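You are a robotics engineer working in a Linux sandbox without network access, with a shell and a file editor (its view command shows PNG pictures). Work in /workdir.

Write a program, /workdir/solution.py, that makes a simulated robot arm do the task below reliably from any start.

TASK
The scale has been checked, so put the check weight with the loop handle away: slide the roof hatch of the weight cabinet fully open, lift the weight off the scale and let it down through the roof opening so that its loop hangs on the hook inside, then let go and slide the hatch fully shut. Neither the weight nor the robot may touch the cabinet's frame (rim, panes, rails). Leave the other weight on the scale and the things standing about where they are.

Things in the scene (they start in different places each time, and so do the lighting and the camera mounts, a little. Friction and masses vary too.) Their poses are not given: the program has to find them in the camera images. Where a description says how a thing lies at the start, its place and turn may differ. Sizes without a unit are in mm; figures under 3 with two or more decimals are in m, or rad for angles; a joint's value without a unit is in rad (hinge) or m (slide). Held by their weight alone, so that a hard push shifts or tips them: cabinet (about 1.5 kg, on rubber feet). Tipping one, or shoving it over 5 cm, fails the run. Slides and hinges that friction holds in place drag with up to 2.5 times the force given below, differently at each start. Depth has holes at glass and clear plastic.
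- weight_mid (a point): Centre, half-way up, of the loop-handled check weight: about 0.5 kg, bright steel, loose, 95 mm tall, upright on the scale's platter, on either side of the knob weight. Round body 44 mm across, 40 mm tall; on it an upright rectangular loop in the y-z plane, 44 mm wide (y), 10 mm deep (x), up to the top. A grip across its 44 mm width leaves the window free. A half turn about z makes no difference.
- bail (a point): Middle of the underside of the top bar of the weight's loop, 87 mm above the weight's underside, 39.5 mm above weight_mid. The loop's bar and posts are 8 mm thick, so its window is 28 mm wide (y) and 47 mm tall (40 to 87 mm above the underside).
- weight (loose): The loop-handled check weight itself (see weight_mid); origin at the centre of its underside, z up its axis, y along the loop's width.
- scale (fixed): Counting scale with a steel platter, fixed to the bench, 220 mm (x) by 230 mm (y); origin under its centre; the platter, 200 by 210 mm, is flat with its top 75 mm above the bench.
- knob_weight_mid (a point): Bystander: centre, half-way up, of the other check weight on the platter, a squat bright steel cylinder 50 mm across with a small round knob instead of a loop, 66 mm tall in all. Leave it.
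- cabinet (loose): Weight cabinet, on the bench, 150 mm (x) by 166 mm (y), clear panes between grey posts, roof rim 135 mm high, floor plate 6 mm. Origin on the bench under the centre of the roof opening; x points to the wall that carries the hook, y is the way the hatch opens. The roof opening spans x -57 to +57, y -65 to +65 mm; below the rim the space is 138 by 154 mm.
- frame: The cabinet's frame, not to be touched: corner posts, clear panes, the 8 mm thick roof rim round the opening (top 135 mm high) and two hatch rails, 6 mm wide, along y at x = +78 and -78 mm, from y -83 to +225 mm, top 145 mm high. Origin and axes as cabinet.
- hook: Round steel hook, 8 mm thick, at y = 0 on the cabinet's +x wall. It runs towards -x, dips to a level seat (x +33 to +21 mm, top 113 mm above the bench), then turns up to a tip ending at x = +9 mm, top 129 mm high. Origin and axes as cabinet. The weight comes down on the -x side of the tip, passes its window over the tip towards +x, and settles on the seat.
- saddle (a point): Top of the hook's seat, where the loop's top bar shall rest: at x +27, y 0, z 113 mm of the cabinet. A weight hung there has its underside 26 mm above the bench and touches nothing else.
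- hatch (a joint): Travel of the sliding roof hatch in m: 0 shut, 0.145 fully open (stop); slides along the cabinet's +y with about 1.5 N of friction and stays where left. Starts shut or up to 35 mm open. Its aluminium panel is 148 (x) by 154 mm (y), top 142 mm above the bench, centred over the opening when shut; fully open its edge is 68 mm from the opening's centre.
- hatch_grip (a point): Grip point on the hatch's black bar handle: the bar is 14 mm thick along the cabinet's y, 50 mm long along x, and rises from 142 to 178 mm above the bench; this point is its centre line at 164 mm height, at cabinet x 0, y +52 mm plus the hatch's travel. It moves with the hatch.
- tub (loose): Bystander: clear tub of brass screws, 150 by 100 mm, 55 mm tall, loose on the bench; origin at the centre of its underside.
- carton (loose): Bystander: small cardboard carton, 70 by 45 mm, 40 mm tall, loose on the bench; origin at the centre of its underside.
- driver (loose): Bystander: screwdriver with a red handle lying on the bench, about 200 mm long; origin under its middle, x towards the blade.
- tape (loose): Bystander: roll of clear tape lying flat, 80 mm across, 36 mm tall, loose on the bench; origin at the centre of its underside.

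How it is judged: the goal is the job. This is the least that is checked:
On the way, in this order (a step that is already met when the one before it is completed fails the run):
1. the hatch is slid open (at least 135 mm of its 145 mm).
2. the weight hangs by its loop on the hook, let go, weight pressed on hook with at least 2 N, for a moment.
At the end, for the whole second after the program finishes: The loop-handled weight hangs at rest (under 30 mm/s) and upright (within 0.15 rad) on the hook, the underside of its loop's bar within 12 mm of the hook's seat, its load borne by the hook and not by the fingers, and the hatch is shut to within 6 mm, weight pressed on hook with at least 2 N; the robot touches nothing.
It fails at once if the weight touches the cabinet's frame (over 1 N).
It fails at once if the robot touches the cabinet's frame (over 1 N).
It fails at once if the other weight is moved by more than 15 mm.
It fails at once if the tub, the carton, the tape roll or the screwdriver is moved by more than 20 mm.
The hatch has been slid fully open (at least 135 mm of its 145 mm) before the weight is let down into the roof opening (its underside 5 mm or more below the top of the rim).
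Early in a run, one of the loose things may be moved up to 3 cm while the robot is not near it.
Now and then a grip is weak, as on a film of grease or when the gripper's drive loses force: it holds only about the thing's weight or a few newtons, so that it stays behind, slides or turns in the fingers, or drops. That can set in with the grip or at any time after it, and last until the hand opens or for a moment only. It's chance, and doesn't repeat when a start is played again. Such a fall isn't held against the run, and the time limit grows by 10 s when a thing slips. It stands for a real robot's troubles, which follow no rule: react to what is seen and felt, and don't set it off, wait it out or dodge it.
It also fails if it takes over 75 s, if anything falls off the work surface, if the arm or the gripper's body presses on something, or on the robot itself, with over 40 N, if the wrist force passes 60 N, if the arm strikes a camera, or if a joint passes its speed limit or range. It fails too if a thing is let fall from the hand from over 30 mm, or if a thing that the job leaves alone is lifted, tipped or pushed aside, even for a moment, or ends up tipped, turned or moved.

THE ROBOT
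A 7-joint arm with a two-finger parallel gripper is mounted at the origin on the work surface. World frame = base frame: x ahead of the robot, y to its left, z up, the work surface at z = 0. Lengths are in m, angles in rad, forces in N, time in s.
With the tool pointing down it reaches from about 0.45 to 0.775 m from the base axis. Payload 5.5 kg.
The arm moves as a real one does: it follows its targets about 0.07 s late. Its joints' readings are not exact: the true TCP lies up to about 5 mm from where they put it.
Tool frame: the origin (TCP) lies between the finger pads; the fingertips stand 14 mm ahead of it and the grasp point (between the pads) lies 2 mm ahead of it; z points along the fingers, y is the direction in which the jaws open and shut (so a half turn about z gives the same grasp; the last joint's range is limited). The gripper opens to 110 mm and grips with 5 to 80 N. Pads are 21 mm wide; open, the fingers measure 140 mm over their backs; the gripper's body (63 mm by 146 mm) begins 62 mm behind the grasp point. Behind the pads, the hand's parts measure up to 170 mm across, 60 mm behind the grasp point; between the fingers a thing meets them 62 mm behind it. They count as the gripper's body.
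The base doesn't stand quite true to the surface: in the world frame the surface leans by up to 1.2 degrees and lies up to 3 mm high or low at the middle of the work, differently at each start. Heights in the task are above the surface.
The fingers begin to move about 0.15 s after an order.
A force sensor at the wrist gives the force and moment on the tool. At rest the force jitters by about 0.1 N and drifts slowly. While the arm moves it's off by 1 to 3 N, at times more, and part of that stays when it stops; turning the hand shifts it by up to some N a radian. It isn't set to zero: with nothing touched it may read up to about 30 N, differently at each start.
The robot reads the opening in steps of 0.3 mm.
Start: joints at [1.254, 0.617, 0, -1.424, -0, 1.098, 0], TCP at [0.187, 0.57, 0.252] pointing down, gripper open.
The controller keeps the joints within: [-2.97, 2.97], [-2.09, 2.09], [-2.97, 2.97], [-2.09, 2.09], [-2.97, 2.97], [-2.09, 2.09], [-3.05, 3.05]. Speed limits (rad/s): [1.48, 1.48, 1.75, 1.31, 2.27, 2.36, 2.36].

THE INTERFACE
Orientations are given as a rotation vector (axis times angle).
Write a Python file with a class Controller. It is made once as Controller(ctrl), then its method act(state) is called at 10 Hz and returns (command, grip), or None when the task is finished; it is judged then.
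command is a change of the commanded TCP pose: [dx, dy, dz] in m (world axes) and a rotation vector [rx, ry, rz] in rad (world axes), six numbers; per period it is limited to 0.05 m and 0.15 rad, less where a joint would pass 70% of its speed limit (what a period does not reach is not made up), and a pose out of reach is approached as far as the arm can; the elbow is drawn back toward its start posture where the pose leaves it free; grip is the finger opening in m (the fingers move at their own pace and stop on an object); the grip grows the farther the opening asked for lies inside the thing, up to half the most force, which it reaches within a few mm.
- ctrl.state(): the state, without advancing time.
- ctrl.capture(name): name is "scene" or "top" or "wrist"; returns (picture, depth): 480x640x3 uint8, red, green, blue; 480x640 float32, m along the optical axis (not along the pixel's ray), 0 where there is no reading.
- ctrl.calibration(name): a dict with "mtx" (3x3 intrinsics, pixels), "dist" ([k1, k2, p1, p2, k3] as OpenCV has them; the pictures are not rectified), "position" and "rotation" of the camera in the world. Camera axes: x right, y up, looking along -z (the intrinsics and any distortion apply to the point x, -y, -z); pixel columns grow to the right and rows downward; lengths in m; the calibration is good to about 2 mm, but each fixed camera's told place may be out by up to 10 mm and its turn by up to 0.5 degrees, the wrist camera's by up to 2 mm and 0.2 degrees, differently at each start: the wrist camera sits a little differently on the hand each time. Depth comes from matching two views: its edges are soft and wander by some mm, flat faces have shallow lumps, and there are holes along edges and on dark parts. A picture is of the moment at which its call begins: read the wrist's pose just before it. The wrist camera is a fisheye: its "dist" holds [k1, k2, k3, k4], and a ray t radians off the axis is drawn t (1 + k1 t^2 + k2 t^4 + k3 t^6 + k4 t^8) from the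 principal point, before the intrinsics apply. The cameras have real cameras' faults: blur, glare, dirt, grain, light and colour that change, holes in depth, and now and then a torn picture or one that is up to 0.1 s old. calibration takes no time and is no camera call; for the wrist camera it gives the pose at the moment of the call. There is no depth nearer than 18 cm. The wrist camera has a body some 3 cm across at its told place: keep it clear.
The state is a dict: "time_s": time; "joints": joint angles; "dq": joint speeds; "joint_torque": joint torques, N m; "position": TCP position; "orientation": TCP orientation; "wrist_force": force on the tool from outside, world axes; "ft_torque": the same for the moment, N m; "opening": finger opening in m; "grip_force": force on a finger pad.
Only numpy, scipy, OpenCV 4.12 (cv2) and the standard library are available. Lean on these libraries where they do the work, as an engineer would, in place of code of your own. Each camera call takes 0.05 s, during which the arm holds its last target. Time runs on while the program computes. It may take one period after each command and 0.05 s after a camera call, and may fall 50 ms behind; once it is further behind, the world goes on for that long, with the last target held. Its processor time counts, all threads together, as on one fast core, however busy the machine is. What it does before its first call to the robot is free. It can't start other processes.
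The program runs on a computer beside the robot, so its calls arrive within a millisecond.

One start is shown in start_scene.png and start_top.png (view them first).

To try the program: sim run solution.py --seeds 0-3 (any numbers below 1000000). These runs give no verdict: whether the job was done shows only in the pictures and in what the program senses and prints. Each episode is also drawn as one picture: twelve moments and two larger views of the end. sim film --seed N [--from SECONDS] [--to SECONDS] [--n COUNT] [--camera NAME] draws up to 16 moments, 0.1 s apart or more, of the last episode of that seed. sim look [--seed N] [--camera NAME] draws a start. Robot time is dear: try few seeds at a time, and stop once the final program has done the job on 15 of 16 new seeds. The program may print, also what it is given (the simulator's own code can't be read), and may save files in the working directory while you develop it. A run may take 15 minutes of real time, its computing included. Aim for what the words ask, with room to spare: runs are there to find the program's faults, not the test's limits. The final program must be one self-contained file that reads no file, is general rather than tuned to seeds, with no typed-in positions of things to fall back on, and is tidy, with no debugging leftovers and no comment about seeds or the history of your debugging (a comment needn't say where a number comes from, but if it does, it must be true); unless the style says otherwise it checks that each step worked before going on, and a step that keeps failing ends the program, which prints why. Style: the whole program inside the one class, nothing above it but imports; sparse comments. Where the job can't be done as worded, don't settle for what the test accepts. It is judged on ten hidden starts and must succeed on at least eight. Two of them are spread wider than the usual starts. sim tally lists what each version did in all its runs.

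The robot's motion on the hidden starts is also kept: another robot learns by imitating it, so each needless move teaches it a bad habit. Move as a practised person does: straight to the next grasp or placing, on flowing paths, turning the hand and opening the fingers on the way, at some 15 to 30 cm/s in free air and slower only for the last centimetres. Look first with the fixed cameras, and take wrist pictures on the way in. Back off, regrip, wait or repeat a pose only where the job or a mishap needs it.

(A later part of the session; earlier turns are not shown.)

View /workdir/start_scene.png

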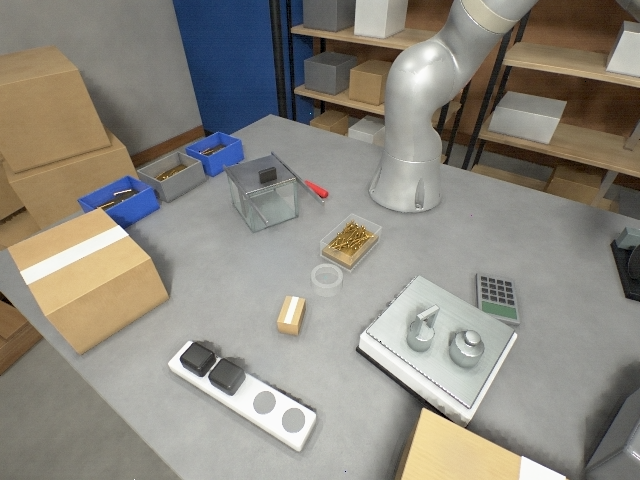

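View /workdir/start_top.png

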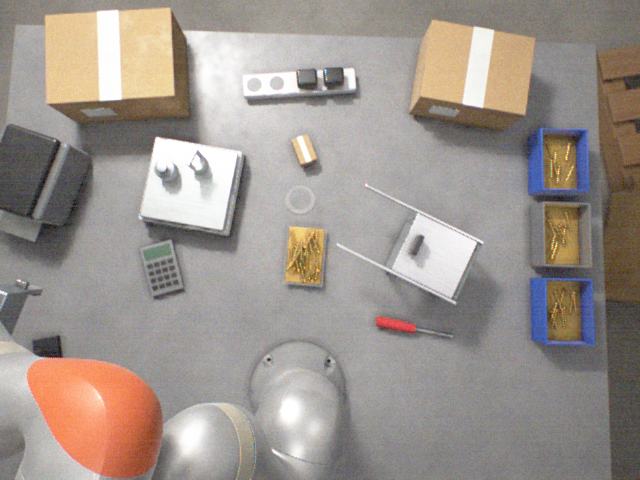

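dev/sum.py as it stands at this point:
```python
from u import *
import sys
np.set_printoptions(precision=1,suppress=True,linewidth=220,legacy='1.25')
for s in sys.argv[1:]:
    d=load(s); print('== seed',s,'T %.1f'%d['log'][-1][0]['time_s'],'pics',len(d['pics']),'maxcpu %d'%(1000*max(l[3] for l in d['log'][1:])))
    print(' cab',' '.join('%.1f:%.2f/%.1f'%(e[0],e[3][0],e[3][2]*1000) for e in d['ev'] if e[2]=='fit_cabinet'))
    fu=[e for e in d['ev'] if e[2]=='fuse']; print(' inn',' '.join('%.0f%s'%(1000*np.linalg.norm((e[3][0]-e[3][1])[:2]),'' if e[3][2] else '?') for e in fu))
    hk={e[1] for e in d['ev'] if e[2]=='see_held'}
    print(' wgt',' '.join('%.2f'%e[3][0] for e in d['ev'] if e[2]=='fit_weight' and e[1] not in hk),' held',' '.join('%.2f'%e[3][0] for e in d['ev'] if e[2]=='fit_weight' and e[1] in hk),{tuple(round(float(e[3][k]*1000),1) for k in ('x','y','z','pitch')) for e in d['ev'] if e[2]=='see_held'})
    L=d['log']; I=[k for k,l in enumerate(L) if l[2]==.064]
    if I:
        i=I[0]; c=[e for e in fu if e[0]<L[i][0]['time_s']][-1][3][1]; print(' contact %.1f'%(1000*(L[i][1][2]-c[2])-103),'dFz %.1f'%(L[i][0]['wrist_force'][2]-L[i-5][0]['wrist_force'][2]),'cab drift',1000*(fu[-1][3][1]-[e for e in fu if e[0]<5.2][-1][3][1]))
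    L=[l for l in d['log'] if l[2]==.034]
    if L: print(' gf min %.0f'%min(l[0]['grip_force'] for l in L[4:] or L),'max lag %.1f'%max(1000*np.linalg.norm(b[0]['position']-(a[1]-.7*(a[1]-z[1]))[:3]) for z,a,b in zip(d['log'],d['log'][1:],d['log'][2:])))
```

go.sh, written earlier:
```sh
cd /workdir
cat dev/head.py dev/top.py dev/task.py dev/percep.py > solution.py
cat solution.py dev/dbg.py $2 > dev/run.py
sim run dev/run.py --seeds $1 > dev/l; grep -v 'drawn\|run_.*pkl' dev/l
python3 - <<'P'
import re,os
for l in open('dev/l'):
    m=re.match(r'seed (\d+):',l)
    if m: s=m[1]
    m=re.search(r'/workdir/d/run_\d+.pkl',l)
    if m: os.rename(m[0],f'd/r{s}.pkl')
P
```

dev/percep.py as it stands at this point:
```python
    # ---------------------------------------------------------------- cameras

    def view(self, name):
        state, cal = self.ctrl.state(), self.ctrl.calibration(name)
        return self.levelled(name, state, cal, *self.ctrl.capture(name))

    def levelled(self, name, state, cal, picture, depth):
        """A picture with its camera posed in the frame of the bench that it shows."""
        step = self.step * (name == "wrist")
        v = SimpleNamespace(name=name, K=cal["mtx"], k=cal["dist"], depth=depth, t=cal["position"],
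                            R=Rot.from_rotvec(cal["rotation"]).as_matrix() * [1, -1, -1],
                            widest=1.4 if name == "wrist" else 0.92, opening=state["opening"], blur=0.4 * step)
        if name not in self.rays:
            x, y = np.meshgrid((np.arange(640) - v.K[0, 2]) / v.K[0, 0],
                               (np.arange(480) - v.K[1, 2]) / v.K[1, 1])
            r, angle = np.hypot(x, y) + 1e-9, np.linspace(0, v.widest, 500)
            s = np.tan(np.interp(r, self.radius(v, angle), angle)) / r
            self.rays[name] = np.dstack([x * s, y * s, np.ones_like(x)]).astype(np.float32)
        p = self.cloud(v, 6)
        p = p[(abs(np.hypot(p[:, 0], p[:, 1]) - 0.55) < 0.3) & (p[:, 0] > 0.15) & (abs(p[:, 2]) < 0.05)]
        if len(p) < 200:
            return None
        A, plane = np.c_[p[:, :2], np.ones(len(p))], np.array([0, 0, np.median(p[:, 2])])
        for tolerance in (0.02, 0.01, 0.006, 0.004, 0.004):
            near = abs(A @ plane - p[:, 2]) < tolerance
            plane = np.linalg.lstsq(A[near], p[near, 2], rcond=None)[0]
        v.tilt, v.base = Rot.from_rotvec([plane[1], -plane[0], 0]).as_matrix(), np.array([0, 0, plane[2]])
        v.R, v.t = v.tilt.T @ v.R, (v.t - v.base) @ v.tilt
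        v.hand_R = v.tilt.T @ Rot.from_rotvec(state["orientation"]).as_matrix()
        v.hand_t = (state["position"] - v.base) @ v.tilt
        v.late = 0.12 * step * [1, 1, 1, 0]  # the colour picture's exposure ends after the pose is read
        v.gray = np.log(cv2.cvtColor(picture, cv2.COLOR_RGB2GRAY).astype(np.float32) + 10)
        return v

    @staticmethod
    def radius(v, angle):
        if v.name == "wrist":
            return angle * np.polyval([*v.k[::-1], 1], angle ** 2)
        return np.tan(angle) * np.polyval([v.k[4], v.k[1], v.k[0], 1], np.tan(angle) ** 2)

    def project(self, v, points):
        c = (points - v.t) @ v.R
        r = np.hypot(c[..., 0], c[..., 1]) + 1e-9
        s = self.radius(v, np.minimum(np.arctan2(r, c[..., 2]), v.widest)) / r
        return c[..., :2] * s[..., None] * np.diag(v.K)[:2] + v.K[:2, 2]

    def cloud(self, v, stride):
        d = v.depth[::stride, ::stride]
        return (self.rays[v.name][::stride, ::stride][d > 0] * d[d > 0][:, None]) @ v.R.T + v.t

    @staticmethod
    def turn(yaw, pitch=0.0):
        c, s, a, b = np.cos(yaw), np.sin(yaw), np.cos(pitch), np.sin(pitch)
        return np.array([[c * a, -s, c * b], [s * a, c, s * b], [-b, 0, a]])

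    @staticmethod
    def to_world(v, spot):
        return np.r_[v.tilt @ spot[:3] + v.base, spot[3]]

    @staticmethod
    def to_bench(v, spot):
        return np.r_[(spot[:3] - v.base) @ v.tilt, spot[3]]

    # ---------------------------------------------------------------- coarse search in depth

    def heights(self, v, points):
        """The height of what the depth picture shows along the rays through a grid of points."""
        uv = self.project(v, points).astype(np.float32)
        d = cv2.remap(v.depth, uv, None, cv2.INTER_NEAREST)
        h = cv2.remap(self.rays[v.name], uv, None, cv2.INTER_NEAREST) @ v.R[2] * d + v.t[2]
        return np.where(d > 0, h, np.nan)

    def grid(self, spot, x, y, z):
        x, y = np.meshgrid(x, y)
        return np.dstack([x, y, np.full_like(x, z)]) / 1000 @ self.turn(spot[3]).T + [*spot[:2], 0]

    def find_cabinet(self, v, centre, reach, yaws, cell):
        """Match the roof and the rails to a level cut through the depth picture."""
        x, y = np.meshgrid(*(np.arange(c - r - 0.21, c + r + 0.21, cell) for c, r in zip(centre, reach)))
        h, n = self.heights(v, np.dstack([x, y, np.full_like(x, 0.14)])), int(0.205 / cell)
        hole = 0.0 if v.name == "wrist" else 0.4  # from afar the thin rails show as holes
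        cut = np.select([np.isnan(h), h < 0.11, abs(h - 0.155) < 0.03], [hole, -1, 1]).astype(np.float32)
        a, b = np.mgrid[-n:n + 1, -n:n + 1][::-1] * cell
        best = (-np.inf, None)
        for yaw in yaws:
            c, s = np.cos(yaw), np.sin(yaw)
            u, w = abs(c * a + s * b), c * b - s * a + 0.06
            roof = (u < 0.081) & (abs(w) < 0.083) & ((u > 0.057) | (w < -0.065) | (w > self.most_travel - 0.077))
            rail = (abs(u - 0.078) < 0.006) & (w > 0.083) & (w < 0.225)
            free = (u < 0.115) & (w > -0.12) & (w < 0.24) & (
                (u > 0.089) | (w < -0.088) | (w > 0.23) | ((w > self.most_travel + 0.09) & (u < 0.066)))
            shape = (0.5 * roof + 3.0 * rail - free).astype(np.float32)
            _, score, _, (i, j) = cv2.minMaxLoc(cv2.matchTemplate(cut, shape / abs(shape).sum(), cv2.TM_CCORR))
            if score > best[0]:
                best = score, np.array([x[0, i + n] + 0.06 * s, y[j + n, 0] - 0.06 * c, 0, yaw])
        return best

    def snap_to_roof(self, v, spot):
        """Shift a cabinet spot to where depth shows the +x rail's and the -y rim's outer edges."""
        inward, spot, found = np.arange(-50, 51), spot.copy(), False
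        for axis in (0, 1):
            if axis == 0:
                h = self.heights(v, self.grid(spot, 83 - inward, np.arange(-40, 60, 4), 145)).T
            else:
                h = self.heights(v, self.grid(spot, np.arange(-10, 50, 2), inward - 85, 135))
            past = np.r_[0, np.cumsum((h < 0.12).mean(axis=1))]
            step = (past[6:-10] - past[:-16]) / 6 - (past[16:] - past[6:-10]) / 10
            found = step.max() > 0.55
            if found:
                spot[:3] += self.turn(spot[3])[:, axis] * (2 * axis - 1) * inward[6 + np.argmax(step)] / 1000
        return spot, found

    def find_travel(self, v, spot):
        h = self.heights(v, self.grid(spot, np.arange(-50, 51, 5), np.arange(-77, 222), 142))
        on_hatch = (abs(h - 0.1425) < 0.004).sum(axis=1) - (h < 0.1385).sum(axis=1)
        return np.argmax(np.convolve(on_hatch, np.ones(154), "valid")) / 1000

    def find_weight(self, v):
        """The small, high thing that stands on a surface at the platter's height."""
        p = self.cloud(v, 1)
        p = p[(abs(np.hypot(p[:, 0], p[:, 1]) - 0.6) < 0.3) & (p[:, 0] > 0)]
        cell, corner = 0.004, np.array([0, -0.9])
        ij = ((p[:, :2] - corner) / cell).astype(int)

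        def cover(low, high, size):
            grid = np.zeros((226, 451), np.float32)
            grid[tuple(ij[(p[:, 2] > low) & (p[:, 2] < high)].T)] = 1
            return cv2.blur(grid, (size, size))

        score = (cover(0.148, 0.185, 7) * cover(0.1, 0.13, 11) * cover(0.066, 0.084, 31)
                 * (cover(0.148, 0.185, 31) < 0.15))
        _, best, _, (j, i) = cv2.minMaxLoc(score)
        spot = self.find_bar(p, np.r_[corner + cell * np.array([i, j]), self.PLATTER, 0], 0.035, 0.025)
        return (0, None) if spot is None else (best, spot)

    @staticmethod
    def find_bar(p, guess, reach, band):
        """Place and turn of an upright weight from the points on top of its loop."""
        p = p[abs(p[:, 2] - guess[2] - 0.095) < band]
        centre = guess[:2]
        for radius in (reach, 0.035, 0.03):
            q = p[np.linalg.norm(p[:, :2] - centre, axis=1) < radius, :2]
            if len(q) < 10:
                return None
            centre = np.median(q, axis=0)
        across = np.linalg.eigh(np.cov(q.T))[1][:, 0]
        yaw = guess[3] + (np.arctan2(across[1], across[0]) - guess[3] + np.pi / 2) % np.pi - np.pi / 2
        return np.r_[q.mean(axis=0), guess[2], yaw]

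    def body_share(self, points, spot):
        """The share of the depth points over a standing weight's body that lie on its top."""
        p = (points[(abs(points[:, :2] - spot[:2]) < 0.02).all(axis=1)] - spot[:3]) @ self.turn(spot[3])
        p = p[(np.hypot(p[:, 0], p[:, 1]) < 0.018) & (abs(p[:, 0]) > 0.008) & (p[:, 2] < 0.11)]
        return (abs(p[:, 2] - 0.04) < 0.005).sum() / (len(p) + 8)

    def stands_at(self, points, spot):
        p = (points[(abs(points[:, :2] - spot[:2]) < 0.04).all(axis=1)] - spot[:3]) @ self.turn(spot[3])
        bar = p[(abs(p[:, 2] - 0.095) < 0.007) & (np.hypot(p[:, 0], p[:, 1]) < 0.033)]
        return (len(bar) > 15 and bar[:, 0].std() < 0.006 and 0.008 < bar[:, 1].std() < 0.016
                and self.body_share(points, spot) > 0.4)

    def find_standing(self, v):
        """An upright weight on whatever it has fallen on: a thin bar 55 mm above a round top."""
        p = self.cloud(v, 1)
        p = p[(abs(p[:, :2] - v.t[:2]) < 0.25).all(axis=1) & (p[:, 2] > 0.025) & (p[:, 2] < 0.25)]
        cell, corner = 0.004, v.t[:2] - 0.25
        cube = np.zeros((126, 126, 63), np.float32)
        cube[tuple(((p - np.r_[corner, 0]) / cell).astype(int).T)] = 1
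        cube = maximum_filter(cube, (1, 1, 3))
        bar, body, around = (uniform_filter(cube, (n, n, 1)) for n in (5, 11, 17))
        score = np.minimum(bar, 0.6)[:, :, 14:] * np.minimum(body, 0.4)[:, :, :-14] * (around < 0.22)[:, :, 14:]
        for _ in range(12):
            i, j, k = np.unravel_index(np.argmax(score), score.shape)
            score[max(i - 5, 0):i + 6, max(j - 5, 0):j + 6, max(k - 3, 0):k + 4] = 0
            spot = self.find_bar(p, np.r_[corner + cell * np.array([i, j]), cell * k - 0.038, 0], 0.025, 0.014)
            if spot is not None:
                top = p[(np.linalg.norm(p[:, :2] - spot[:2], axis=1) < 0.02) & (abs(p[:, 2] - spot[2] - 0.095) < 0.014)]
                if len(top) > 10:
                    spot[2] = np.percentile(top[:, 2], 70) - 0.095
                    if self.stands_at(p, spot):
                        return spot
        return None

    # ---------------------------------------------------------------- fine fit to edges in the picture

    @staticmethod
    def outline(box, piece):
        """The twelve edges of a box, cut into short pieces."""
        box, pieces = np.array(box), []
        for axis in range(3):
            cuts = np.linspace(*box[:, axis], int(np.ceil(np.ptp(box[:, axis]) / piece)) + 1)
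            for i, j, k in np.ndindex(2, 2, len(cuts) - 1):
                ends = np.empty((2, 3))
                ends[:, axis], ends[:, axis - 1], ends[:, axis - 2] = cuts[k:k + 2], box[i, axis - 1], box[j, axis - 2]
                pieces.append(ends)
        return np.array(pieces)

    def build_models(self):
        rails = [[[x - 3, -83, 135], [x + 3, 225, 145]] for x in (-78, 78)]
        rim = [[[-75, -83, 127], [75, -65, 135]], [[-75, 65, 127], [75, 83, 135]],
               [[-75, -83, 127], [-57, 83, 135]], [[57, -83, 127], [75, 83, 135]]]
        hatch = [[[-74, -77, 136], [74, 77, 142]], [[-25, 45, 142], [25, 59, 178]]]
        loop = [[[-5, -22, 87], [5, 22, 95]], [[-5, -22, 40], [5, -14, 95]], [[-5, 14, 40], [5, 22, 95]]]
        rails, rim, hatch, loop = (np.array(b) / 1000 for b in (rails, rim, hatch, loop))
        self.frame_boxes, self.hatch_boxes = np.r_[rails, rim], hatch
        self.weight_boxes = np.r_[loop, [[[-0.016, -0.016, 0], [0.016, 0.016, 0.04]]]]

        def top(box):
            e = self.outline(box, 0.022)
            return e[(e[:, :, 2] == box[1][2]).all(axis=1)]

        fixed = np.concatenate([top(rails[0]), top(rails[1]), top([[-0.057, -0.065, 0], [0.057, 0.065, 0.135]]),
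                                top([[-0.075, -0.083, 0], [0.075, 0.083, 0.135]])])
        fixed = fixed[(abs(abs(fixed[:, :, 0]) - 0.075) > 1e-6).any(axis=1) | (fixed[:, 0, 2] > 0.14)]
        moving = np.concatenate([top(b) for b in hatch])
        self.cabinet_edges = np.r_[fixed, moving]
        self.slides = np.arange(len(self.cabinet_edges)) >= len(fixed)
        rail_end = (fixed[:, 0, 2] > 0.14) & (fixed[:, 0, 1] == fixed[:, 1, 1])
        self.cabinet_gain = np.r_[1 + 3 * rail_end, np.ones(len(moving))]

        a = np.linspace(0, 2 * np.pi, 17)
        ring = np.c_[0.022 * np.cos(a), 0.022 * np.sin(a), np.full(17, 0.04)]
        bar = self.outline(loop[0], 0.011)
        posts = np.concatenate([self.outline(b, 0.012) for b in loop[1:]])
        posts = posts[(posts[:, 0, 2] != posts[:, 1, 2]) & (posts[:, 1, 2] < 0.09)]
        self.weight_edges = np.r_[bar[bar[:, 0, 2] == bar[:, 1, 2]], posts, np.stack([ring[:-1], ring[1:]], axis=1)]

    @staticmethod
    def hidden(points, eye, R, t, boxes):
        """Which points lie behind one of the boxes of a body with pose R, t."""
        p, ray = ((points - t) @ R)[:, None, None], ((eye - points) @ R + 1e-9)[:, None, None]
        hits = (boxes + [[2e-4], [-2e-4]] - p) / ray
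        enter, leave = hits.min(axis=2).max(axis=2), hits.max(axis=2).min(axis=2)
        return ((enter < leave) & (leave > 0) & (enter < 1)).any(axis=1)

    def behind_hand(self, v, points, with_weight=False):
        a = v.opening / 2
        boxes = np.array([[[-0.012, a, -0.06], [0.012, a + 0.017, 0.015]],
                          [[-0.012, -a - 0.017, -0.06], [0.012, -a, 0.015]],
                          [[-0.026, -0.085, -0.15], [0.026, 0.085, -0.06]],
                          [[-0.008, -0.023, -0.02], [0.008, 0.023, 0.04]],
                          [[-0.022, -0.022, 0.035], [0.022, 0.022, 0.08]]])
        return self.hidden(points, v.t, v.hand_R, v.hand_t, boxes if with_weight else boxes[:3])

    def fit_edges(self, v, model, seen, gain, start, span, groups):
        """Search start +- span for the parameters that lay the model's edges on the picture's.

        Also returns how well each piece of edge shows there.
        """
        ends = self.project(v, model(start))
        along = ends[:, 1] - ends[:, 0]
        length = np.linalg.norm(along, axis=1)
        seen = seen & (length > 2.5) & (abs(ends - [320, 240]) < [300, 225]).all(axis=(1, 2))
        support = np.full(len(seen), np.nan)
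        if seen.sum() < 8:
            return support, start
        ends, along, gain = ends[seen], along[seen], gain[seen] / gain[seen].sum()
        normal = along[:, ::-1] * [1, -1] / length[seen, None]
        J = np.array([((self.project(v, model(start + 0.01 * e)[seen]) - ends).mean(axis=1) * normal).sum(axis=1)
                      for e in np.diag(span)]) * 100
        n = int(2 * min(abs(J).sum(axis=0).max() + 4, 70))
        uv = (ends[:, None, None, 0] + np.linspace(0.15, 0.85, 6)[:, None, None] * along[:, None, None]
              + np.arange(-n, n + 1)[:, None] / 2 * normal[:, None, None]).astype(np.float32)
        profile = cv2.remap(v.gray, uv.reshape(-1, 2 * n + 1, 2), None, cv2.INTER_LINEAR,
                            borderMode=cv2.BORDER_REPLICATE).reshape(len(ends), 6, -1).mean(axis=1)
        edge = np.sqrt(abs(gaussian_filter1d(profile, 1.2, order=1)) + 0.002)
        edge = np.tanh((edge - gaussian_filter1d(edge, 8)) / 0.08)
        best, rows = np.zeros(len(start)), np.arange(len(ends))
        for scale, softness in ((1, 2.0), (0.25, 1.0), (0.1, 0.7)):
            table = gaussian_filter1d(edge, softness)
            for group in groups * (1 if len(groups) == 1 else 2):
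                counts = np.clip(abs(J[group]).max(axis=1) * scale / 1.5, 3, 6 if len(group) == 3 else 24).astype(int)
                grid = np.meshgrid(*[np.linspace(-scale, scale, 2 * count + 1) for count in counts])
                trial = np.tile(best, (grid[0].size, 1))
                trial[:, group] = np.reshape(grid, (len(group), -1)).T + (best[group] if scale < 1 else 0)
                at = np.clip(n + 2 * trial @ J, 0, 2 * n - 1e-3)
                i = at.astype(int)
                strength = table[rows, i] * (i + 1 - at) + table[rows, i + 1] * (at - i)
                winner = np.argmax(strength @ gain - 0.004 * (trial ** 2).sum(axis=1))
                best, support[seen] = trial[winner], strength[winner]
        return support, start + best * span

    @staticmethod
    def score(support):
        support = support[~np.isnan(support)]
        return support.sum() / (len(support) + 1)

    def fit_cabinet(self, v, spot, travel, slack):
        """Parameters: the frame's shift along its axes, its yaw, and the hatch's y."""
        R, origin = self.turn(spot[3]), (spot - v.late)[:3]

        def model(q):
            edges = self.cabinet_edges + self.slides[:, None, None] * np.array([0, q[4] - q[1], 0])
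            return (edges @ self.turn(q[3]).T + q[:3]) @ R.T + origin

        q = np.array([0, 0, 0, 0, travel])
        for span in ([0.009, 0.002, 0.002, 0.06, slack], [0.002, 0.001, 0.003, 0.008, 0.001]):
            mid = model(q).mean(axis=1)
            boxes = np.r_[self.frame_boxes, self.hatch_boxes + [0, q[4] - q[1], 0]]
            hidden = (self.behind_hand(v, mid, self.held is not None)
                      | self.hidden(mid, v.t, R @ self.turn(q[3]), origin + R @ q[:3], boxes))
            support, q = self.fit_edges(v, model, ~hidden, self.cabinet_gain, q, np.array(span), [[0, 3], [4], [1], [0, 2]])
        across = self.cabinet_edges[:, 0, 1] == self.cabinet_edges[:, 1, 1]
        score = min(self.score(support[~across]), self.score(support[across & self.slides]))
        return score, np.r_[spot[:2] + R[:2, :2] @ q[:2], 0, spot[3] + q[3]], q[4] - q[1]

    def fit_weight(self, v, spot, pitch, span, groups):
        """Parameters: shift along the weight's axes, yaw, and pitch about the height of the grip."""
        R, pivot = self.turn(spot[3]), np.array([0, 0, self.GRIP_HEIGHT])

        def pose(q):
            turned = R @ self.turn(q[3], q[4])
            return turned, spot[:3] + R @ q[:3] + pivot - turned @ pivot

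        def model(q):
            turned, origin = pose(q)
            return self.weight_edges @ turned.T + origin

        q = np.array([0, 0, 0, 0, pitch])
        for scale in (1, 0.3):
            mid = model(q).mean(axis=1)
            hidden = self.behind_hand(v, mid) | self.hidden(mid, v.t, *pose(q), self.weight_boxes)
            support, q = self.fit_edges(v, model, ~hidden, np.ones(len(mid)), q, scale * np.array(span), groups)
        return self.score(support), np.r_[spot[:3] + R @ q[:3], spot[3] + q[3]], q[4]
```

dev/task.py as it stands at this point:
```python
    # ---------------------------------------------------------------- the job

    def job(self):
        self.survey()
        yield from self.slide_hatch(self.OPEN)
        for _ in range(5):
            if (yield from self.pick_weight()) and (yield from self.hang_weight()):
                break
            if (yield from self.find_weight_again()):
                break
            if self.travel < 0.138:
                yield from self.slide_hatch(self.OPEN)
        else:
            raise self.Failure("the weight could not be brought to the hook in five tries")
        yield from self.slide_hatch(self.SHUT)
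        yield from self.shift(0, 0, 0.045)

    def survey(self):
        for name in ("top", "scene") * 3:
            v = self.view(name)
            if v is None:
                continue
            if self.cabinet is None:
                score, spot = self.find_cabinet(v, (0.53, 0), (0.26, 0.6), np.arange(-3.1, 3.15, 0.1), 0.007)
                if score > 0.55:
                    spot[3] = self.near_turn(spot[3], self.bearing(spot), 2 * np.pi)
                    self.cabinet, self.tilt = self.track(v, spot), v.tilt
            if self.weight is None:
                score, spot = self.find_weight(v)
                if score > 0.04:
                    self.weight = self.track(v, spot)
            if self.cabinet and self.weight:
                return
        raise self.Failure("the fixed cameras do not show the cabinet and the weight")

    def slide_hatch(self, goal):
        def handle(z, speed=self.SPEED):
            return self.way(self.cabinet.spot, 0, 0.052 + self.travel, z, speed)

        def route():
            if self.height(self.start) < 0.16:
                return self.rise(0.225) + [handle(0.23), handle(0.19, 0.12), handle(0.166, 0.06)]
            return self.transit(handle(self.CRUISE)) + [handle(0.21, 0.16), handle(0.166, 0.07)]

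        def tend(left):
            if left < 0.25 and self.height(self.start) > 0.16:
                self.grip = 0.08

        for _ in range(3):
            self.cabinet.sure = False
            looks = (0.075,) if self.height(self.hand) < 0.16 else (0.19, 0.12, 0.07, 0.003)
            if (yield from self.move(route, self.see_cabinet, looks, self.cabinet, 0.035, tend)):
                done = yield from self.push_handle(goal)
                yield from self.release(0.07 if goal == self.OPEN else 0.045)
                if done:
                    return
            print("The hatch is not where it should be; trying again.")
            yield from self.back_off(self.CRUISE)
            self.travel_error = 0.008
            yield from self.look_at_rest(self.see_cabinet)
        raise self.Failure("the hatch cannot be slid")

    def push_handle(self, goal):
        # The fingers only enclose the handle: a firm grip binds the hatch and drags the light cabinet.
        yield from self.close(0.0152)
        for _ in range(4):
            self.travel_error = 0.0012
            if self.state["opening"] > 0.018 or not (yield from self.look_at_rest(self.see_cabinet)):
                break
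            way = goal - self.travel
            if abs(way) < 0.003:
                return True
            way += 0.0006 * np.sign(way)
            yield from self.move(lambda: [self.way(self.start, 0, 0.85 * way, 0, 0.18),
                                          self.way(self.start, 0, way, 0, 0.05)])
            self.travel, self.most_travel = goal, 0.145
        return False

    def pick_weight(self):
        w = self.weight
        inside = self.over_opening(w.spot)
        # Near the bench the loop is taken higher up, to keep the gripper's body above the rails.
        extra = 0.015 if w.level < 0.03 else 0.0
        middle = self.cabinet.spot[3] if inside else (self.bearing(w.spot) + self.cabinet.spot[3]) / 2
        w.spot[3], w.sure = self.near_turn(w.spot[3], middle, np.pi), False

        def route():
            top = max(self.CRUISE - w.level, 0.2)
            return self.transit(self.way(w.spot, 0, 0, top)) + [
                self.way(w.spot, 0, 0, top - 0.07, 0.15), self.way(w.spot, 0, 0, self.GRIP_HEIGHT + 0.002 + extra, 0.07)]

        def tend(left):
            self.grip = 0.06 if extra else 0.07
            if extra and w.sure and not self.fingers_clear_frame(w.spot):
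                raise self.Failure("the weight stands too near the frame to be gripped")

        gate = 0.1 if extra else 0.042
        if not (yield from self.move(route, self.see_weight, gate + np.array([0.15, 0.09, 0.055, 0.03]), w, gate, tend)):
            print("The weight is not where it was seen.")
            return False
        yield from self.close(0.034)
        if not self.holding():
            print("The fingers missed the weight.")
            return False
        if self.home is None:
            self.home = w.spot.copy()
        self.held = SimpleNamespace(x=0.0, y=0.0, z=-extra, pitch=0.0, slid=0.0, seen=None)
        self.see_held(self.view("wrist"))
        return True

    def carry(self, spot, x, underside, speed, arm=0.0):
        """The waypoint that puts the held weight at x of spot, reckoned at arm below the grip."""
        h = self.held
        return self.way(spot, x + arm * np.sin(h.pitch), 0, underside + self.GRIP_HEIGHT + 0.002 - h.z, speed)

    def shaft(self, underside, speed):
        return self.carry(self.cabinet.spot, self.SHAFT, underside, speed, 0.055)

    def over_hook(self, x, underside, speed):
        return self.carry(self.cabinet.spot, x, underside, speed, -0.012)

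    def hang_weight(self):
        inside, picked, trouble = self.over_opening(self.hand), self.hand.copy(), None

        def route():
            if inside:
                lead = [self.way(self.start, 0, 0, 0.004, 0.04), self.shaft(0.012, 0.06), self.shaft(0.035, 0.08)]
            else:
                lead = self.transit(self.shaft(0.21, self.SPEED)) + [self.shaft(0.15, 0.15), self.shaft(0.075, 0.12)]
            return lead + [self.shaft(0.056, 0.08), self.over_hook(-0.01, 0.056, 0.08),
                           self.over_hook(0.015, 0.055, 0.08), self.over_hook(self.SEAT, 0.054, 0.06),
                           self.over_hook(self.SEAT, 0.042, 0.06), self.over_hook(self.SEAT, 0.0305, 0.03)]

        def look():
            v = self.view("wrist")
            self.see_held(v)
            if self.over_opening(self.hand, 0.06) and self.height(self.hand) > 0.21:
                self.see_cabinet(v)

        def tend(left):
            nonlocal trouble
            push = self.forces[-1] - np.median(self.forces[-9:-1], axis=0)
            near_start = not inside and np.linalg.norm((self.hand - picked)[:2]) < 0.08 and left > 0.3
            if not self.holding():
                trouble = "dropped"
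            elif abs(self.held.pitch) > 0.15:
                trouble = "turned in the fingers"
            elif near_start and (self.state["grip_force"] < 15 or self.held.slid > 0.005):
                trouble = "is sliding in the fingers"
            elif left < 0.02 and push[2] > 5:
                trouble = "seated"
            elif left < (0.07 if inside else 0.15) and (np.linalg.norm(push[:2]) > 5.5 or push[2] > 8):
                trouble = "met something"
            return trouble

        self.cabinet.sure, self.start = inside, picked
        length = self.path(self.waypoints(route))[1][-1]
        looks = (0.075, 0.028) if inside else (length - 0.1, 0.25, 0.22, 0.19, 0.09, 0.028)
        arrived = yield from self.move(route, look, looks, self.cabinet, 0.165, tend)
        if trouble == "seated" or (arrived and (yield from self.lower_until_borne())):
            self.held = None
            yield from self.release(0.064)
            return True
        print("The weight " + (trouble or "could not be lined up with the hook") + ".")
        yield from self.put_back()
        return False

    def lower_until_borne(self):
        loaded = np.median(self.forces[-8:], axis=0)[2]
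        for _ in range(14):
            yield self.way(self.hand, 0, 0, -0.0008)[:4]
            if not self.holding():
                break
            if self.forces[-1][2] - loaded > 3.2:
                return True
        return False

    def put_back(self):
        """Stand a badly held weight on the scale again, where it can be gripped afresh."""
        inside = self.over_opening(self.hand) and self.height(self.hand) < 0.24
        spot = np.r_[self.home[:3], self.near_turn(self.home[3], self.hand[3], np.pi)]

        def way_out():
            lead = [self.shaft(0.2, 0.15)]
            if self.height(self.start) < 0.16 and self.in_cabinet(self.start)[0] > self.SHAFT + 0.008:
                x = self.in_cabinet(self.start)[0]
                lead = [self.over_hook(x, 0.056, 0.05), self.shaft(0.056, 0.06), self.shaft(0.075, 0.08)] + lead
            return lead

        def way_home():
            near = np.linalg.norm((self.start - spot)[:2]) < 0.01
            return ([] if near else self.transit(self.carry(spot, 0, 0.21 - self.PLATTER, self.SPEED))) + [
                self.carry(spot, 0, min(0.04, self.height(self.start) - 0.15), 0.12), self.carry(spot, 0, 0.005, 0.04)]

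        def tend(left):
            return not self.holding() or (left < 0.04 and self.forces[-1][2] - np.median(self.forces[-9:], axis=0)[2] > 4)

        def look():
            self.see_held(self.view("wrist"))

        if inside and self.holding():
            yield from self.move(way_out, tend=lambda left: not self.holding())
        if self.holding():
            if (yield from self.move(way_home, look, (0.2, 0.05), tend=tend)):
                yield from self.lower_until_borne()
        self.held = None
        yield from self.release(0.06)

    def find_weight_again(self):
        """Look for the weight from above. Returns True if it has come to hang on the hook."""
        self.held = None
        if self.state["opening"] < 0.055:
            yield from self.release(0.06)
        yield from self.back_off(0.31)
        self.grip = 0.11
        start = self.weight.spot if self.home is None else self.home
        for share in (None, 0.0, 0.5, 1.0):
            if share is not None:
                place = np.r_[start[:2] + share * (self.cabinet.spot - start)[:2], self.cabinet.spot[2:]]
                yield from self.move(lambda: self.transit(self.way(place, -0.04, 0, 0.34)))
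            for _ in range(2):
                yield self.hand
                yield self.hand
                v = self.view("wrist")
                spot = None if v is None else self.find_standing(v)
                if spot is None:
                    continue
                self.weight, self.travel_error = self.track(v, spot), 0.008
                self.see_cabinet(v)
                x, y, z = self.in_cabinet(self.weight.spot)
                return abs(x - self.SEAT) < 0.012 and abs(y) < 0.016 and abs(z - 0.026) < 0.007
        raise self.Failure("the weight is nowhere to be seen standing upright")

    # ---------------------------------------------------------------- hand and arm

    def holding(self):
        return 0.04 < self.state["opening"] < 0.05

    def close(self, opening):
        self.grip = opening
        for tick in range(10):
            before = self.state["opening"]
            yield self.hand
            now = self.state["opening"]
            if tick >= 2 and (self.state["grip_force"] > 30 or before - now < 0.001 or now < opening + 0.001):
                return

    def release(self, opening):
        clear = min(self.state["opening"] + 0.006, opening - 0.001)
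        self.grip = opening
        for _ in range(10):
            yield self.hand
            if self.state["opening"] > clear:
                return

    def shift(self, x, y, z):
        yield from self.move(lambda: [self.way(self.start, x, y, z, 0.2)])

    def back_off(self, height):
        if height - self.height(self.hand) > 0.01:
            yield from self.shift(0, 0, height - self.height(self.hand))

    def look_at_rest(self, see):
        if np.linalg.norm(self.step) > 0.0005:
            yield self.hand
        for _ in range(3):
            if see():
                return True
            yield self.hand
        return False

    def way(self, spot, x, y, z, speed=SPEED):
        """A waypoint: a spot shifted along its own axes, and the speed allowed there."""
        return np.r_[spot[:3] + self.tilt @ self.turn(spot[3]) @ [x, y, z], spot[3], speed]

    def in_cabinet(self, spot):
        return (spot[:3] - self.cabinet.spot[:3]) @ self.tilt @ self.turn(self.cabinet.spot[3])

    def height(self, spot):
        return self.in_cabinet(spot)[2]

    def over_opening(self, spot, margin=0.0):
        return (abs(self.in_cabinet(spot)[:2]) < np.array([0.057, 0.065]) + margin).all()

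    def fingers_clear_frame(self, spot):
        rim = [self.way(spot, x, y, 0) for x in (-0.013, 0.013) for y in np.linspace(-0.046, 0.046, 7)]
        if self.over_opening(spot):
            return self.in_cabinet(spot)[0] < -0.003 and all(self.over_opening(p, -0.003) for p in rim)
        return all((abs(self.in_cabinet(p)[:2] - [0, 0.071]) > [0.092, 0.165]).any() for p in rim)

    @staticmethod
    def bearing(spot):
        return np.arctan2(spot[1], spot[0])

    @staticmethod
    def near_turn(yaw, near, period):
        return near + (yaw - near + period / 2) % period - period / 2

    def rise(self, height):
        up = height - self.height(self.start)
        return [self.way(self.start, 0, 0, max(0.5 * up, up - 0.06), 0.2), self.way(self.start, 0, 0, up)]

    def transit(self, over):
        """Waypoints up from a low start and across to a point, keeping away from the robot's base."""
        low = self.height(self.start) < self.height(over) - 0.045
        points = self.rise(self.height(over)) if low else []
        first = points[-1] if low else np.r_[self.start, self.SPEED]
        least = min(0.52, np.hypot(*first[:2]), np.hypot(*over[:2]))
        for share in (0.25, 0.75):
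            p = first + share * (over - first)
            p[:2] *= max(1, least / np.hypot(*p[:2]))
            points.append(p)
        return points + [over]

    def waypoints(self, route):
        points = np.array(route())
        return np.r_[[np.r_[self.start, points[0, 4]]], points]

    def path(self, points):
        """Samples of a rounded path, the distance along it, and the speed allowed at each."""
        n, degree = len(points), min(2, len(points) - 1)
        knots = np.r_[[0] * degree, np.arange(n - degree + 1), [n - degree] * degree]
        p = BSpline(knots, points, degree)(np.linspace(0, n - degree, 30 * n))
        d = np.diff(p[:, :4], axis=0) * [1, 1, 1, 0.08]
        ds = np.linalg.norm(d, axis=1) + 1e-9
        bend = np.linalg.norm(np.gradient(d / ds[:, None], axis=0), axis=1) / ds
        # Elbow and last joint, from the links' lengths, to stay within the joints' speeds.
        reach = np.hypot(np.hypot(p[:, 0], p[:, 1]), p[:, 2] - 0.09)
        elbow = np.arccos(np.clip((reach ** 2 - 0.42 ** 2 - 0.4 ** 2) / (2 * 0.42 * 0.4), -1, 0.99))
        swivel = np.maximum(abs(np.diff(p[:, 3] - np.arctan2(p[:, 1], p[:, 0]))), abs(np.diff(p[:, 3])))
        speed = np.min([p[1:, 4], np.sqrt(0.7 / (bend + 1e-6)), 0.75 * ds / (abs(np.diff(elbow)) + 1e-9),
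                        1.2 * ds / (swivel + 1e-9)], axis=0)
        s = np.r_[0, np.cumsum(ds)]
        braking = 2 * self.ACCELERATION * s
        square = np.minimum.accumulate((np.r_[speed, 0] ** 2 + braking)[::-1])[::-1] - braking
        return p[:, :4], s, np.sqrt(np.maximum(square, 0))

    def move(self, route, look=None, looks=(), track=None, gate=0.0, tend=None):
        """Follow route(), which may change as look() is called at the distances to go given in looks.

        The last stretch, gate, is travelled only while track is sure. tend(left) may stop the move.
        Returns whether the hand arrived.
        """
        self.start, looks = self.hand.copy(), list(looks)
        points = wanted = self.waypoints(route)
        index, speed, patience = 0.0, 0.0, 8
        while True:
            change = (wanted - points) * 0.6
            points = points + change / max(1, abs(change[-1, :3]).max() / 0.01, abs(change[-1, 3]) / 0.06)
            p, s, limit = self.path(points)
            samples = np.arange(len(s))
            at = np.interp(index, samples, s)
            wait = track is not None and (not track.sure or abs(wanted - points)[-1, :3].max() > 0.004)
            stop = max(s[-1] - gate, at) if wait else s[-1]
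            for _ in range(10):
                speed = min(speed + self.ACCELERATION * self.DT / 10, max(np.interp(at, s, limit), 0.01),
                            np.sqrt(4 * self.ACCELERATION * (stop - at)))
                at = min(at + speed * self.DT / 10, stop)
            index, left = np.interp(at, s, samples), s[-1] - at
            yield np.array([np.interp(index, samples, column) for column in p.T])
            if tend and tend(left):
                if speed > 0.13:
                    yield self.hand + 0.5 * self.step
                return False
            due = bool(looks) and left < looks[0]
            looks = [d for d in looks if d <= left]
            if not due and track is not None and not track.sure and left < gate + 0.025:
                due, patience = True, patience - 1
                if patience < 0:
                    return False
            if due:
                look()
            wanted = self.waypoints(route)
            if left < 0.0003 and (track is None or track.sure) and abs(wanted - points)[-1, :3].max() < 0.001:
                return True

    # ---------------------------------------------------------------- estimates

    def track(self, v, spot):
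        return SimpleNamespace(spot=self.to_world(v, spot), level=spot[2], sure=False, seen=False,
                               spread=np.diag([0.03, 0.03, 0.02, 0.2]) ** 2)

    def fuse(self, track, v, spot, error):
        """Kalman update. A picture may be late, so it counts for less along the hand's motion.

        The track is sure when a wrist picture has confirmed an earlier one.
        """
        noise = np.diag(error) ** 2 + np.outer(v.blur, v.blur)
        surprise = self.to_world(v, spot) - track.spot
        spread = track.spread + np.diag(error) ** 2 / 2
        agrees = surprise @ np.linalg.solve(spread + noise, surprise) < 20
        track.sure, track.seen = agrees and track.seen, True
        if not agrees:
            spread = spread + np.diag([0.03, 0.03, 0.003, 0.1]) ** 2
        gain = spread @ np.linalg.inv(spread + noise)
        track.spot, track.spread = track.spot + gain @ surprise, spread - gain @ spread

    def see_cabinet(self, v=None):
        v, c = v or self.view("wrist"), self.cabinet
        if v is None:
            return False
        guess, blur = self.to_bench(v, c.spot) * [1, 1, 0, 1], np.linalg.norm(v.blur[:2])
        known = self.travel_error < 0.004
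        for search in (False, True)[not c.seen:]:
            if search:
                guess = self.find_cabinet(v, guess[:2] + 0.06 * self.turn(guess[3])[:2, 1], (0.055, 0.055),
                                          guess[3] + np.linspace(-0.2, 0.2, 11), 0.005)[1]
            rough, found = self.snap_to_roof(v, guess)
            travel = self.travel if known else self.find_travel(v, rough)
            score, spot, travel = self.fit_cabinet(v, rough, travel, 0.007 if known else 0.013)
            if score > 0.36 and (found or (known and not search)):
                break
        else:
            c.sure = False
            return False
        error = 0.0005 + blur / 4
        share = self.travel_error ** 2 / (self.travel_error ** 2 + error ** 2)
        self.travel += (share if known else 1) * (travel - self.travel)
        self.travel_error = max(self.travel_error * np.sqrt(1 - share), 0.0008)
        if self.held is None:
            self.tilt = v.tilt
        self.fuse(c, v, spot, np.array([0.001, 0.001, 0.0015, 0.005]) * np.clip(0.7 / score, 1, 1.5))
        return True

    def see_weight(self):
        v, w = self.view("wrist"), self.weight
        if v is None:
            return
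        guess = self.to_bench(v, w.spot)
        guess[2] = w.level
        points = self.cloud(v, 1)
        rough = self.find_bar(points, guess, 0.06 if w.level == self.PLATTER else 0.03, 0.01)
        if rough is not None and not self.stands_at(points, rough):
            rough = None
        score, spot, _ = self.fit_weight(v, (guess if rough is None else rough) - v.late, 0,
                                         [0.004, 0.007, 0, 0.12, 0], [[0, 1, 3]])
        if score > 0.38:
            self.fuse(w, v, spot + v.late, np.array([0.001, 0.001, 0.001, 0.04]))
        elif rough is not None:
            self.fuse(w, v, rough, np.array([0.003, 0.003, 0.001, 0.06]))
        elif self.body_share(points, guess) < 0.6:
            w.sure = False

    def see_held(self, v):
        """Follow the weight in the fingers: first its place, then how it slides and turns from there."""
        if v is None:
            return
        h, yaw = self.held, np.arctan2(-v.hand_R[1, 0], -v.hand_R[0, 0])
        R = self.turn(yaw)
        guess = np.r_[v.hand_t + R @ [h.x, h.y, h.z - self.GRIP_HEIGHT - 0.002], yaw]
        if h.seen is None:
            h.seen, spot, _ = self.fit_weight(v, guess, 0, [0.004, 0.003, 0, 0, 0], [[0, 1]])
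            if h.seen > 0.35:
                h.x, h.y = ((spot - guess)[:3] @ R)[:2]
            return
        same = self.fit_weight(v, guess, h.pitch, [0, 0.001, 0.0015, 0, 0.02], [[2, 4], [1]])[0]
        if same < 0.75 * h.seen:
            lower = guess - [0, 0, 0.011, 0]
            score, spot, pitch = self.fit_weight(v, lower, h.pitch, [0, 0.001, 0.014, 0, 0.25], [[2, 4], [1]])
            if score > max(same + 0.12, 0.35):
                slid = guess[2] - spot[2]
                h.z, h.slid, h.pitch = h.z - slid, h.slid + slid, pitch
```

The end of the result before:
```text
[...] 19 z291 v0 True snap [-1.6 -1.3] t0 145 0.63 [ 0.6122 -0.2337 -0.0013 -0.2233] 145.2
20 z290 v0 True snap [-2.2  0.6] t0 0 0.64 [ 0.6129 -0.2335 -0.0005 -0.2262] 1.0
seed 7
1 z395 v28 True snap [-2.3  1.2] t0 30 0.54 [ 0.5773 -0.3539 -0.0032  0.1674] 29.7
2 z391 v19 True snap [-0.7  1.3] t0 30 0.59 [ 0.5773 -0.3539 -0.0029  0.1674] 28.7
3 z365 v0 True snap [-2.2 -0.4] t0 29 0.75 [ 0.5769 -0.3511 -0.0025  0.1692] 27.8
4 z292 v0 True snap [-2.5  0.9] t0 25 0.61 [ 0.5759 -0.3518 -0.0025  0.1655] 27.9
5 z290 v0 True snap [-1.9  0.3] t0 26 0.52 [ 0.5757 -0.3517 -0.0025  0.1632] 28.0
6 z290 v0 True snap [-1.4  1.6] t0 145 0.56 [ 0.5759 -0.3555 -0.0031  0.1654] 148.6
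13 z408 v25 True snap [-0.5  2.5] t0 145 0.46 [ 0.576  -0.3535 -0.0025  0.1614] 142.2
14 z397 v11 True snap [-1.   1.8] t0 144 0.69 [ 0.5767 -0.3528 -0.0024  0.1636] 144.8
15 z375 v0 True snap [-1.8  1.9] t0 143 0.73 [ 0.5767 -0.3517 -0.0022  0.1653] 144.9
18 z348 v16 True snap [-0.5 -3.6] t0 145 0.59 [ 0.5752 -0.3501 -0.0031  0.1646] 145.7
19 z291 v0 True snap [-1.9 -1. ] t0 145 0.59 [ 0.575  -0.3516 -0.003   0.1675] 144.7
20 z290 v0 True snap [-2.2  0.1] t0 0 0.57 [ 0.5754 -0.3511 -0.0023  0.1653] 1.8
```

```bash
cd /workdir; python3 - <<'E'
s=open('/workdir/dev/percep.py').read()
s=s.replace("83 - inward","81.5 - inward").replace("inward - 85","inward - 84").replace("[0.009, 0.002, 0.002, 0.06, slack]","[0.009, 0.0025, 0.002, 0.06, slack]")
open('/workdir/dev/percep.py','w').write(s)
s=open('/workdir/dev/task.py').read()
a=s.index("    def see_cabinet"); b=s.index("    def see_weight")
s=s[:a]+'''    def cabinet_starts(self, v):
        """Places from which to try the edge fit, the likeliest first."""
        guess = self.to_bench(v, self.cabinet.spot) * [1, 1, 0, 1]
        if self.cabinet.seen:
            snapped, found = self.snap_to_roof(v, guess)
            trust = self.cabinet.seen >= 3 and np.linalg.norm(snapped - guess) < 0.009
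            yield from ([guess, snapped] if trust else [snapped, guess]) if found else [guess]
        rough = self.find_cabinet(v, guess[:2] + 0.06 * self.turn(guess[3])[:2, 1], (0.055, 0.055),
                                  guess[3] + np.linspace(-0.2, 0.2, 11), 0.005)[1]
        snapped, found = self.snap_to_roof(v, rough)
        if found:
            yield snapped

    def see_cabinet(self, v=None):
        v, c = v or self.view("wrist"), self.cabinet
        if v is None:
            return False
        known, blur = self.travel_error < 0.004, np.linalg.norm(v.blur[:2])
        for start in self.cabinet_starts(v):
            travel = self.travel if known else self.find_travel(v, start)
            score, spot, travel = self.fit_cabinet(v, start, travel, 0.006 if known else 0.009)
            if score > 0.35:
                break
            if blur > 0.004:
                return False
        else:
            c.sure = False
            return False
        self.fuse(c, v, spot, np.array([0.001, 0.001, 0.0015, 0.005]) * np.clip(0.7 / score, 1, 1.5))
        if blur < 0.0005:
            travel += self.in_cabinet(self.to_world(v, spot))[1]
        error = 0.0005 + blur / 4
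        share = self.travel_error ** 2 / (self.travel_error ** 2 + error ** 2)
        self.travel += (share if known else 1) * (travel - self.travel)
        self.travel_error = max(self.travel_error * np.sqrt(1 - share), 0.0008)
        if self.held is None:
            self.tilt = v.tilt
        return True

'''+s[b:]
s=s.replace("seen=False,","seen=0,").replace("track.sure, track.seen = agrees and track.seen, True","track.sure, track.seen = agrees and track.seen > 0, agrees * track.seen + 1")
s=s.replace("""                                          self.way(self.start, 0, way, 0, 0.05)])
""","""                                          self.way(self.start, 0, way, 0, 0.05)], tend=at_stop)
""").replace("""        # The fingers only enclose""","""        def at_stop(left):
            drag = -np.sign(way) * np.array(self.forces[-7:]) @ self.turn(self.hand[3])[:, 1]
            return left < 0.03 < abs(way) and drag[-1] - np.median(drag) > 3

        # The fingers only enclose""").replace("(0.19, 0.12, 0.07, 0.003)","(0.17, 0.105, 0.07, 0.003)").replace("0.25, 0.22, 0.19, 0.09","0.24, 0.215, 0.19, 0.09")
open('/workdir/dev/task.py','w').write(s)
E
bash dev/go.sh 4-9; python3 dev/sum.py 4 5 6 7 8 9
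```

```text
seed 4: ran (14.95 s)
  peaks (forces smoothed over 0.04 s; joint_speed as a share of its limit): {'wrist_N': 6.41, 'joint_speed': 0.34}
  printed:
    The hatch is not where it should be; trying again.
    The hatch is not where it should be; trying again.
    The hatch is not where it should be; trying again.
    Stopped: the hatch cannot be slid
seed 5: ran (22.0 s)
  peaks (forces smoothed over 0.04 s; joint_speed as a share of its limit): {'wrist_N': 9.54, 'joint_speed': 0.6}
  printed:
seed 6: ran (22.25 s)
  peaks (forces smoothed over 0.04 s; joint_speed as a share of its limit): {'wrist_N': 13.49, 'joint_speed': 0.6}
  printed:
seed 7: ran (24.25 s)
  peaks (forces smoothed over 0.04 s; joint_speed as a share of its limit): {'wrist_N': 8.97, 'joint_speed': 0.57}
  printed:
seed 8: ran (22.35 s)
  peaks (forces smoothed over 0.04 s; joint_speed as a share of its limit): {'wrist_N': 8.35, 'joint_speed': 0.43}
  printed:
seed 9: ran (35.1 s)
  peaks (forces smoothed over 0.04 s; joint_speed as a share of its limit): {'wrist_N': 14.39, 'joint_speed': 0.54}
  printed:
    The weight is sliding in the fingers.
6 run
== seed 4 T 13.5 pics 27 maxcpu 184
 cab 3.0:0.30/35.3 3.4:0.71/33.0 3.6:0.63/32.5 4.3:0.51/32.4 4.8:0.27/32.7 4.8:0.25/32.8 4.8:0.28/32.8 5.0:0.28/32.8 5.0:0.25/32.7 5.0:0.27/33.1 5.2:0.27/32.8 5.2:0.27/32.6 5.2:0.26/32.6 6.5:0.76/32.6 6.7:0.75/32.7 6.8:0.74/32.7 7.2:0.73/33.2 7.7:0.50/33.1 8.3:0.26/32.4 8.3:0.26/32.3 8.3:0.25/32.5 8.5:0.26/32.3 8.5:0.27/32.3 8.5:0.26/32.5 8.7:0.26/32.4 8.7:0.26/32.5 8.7:0.26/32.3 10.0:0.76/32.9 10.2:0.75/32.8 10.3:0.75/32.9 10.6:0.69/33.0 11.2:0.51/32.8 11.8:0.27/32.4 11.8:0.27/32.6 11.8:0.26/32.8 12.0:0.28/32.4 12.0:0.27/32.6 12.0:0.27/32.9 12.2:0.27/32.5 12.2:0.26/32.5 12.2:0.26/32.6 13.5:0.75/33.2
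 inn 0? 1 0 0 0 0 0 0 0 0 0 0 0 0
 wgt   held  set()
== seed 5 T 20.6 pics 24 maxcpu 121
 cab 3.0:0.43/18.2 3.2:0.34/17.0 3.5:0.75/16.8 4.1:0.68/17.4 4.2:0.64/17.5 5.2:0.81/17.4 6.5:0.56/144.2 12.2:0.64/143.4 12.4:0.67/143.2 12.7:0.69/143.1 17.1:0.45/141.6 18.4:0.54/144.4 19.8:0.61/0.8
 inn 1? 0 0? 0 0 0 1? 0 1 1 2 0 0 12 1 0
 wgt 0.49 0.63 0.57 0.62  held 0.42 0.46 0.57 0.51 0.47 0.52 0.46 {(2.2, -0.3, -0.0, 0.0)}
 contact 0.4 dFz 3.5 cab drift [ 0.2 -0.5  0.1 -1. ]
 gf min 40 max lag 2.1
== seed 6 T 20.9 pics 23 maxcpu 113
 cab 3.1:0.51/9.6 3.5:0.56/7.9 3.8:0.74/7.7 4.4:0.80/7.6 5.0:0.68/7.3 6.3:0.63/144.0 12.3:0.45/142.8 12.6:0.64/143.8 12.8:0.61/144.4 17.3:0.51/146.9 18.6:0.63/144.0 20.0:0.61/0.5
 inn 1? 1 0 0 0 0 0? 1 0 0 2 1 0 2 0 0
 wgt 0.37 0.37 0.55 0.58  held 0.65 0.66 0.66 0.65 0.68 0.52 0.47 0.45 {(-0.3, -0.2, -0.0, 0.0)}
 contact -0.7 dFz 14.0 cab drift [-0.3  0.4 -0.2 -0.3]
 gf min 40 max lag 2.2
== seed 7 T 22.9 pics 23 maxcpu 137
 cab 3.5:0.48/27.6 3.8:0.75/27.4 4.0:0.77/27.8 4.7:0.62/28.6 5.2:0.51/28.2 6.4:0.57/143.8 14.3:0.47/142.2 14.6:0.70/144.2 14.8:0.74/144.1 19.3:0.50/145.5 20.6:0.61/144.0 22.0:0.56/1.8
 inn 0? 1 0 1 0 1 0? 0 0 0 2 1 0 3 0 0
 wgt 0.26 0.42 0.55 0.54  held 0.54 0.64 0.54 0.57 0.55 0.42 0.37 0.30 {(-0.8, 1.2, -0.0, 0.0)}
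 contact 0.1 dFz 3.6 cab drift [-0.8  0.5  0.1 -1.8]
 gf min 40 max lag 1.7
== seed 8 T 20.9 pics 23 maxcpu 99
 cab 2.8:0.60/22.1 3.1:0.71/21.0 3.5:0.73/21.0 4.0:0.73/20.0 4.7:0.63/20.0 5.9:0.62/143.8 12.8:0.48/142.2 12.9:0.72/143.5 13.2:0.60/142.2 17.4:0.42/141.9 18.8:0.66/143.3 20.1:0.67/0.7
 inn 1? 1 0 0 0 1 2? 1 0 0 2 1 0 4 1 1
 wgt 0.26 0.28 0.51 0.55  held 0.56 0.54 0.53 0.53 0.58 0.46 0.40 0.38 {(-0.3, 1.6, -0.0, 0.0)}
 contact 1.1 dFz 3.4 cab drift [-0.3  0.8 -0.1 -4.6]
 gf min 40 max lag 1.6
== seed 9 T 33.7 pics 38 maxcpu 208
 cab 3.2:0.32/25.1 3.6:0.51/24.7 3.9:0.66/24.3 4.4:0.70/25.0 5.0:0.67/24.7 6.3:0.55/142.8 15.2:0.61/136.2 16.6:0.19/138.9 16.9:0.52/137.9 17.2:0.65/137.6 17.8:0.66/138.0 18.4:0.62/137.9 18.8:0.67/142.9 25.4:0.59/141.8 25.6:0.64/143.4 25.9:0.65/143.2 30.1:0.46/142.3 31.5:0.57/142.9 32.9:0.51/0.3
 inn 0? 0 0 0 0 0? 2 0 0 2 3 1 0 0 0 0? 0 0 0 2 1 0 3 0 0
 wgt 0.34 0.65 0.66 0.66 0.66 0.64 0.66 0.65  held 0.57 0.36 0.66 0.61 0.64 0.62 0.58 0.56 0.53 0.59 0.45 0.40 0.35 0.32 {(-0.5, -0.2, -6.2, -12.5), (-0.5, -0.2, -0.0, 0.0)}
 contact 1.1 dFz 8.9 cab drift [ 2.1  5.7 -0.2 -0.7]
 gf min 0 max lag 1.8
```

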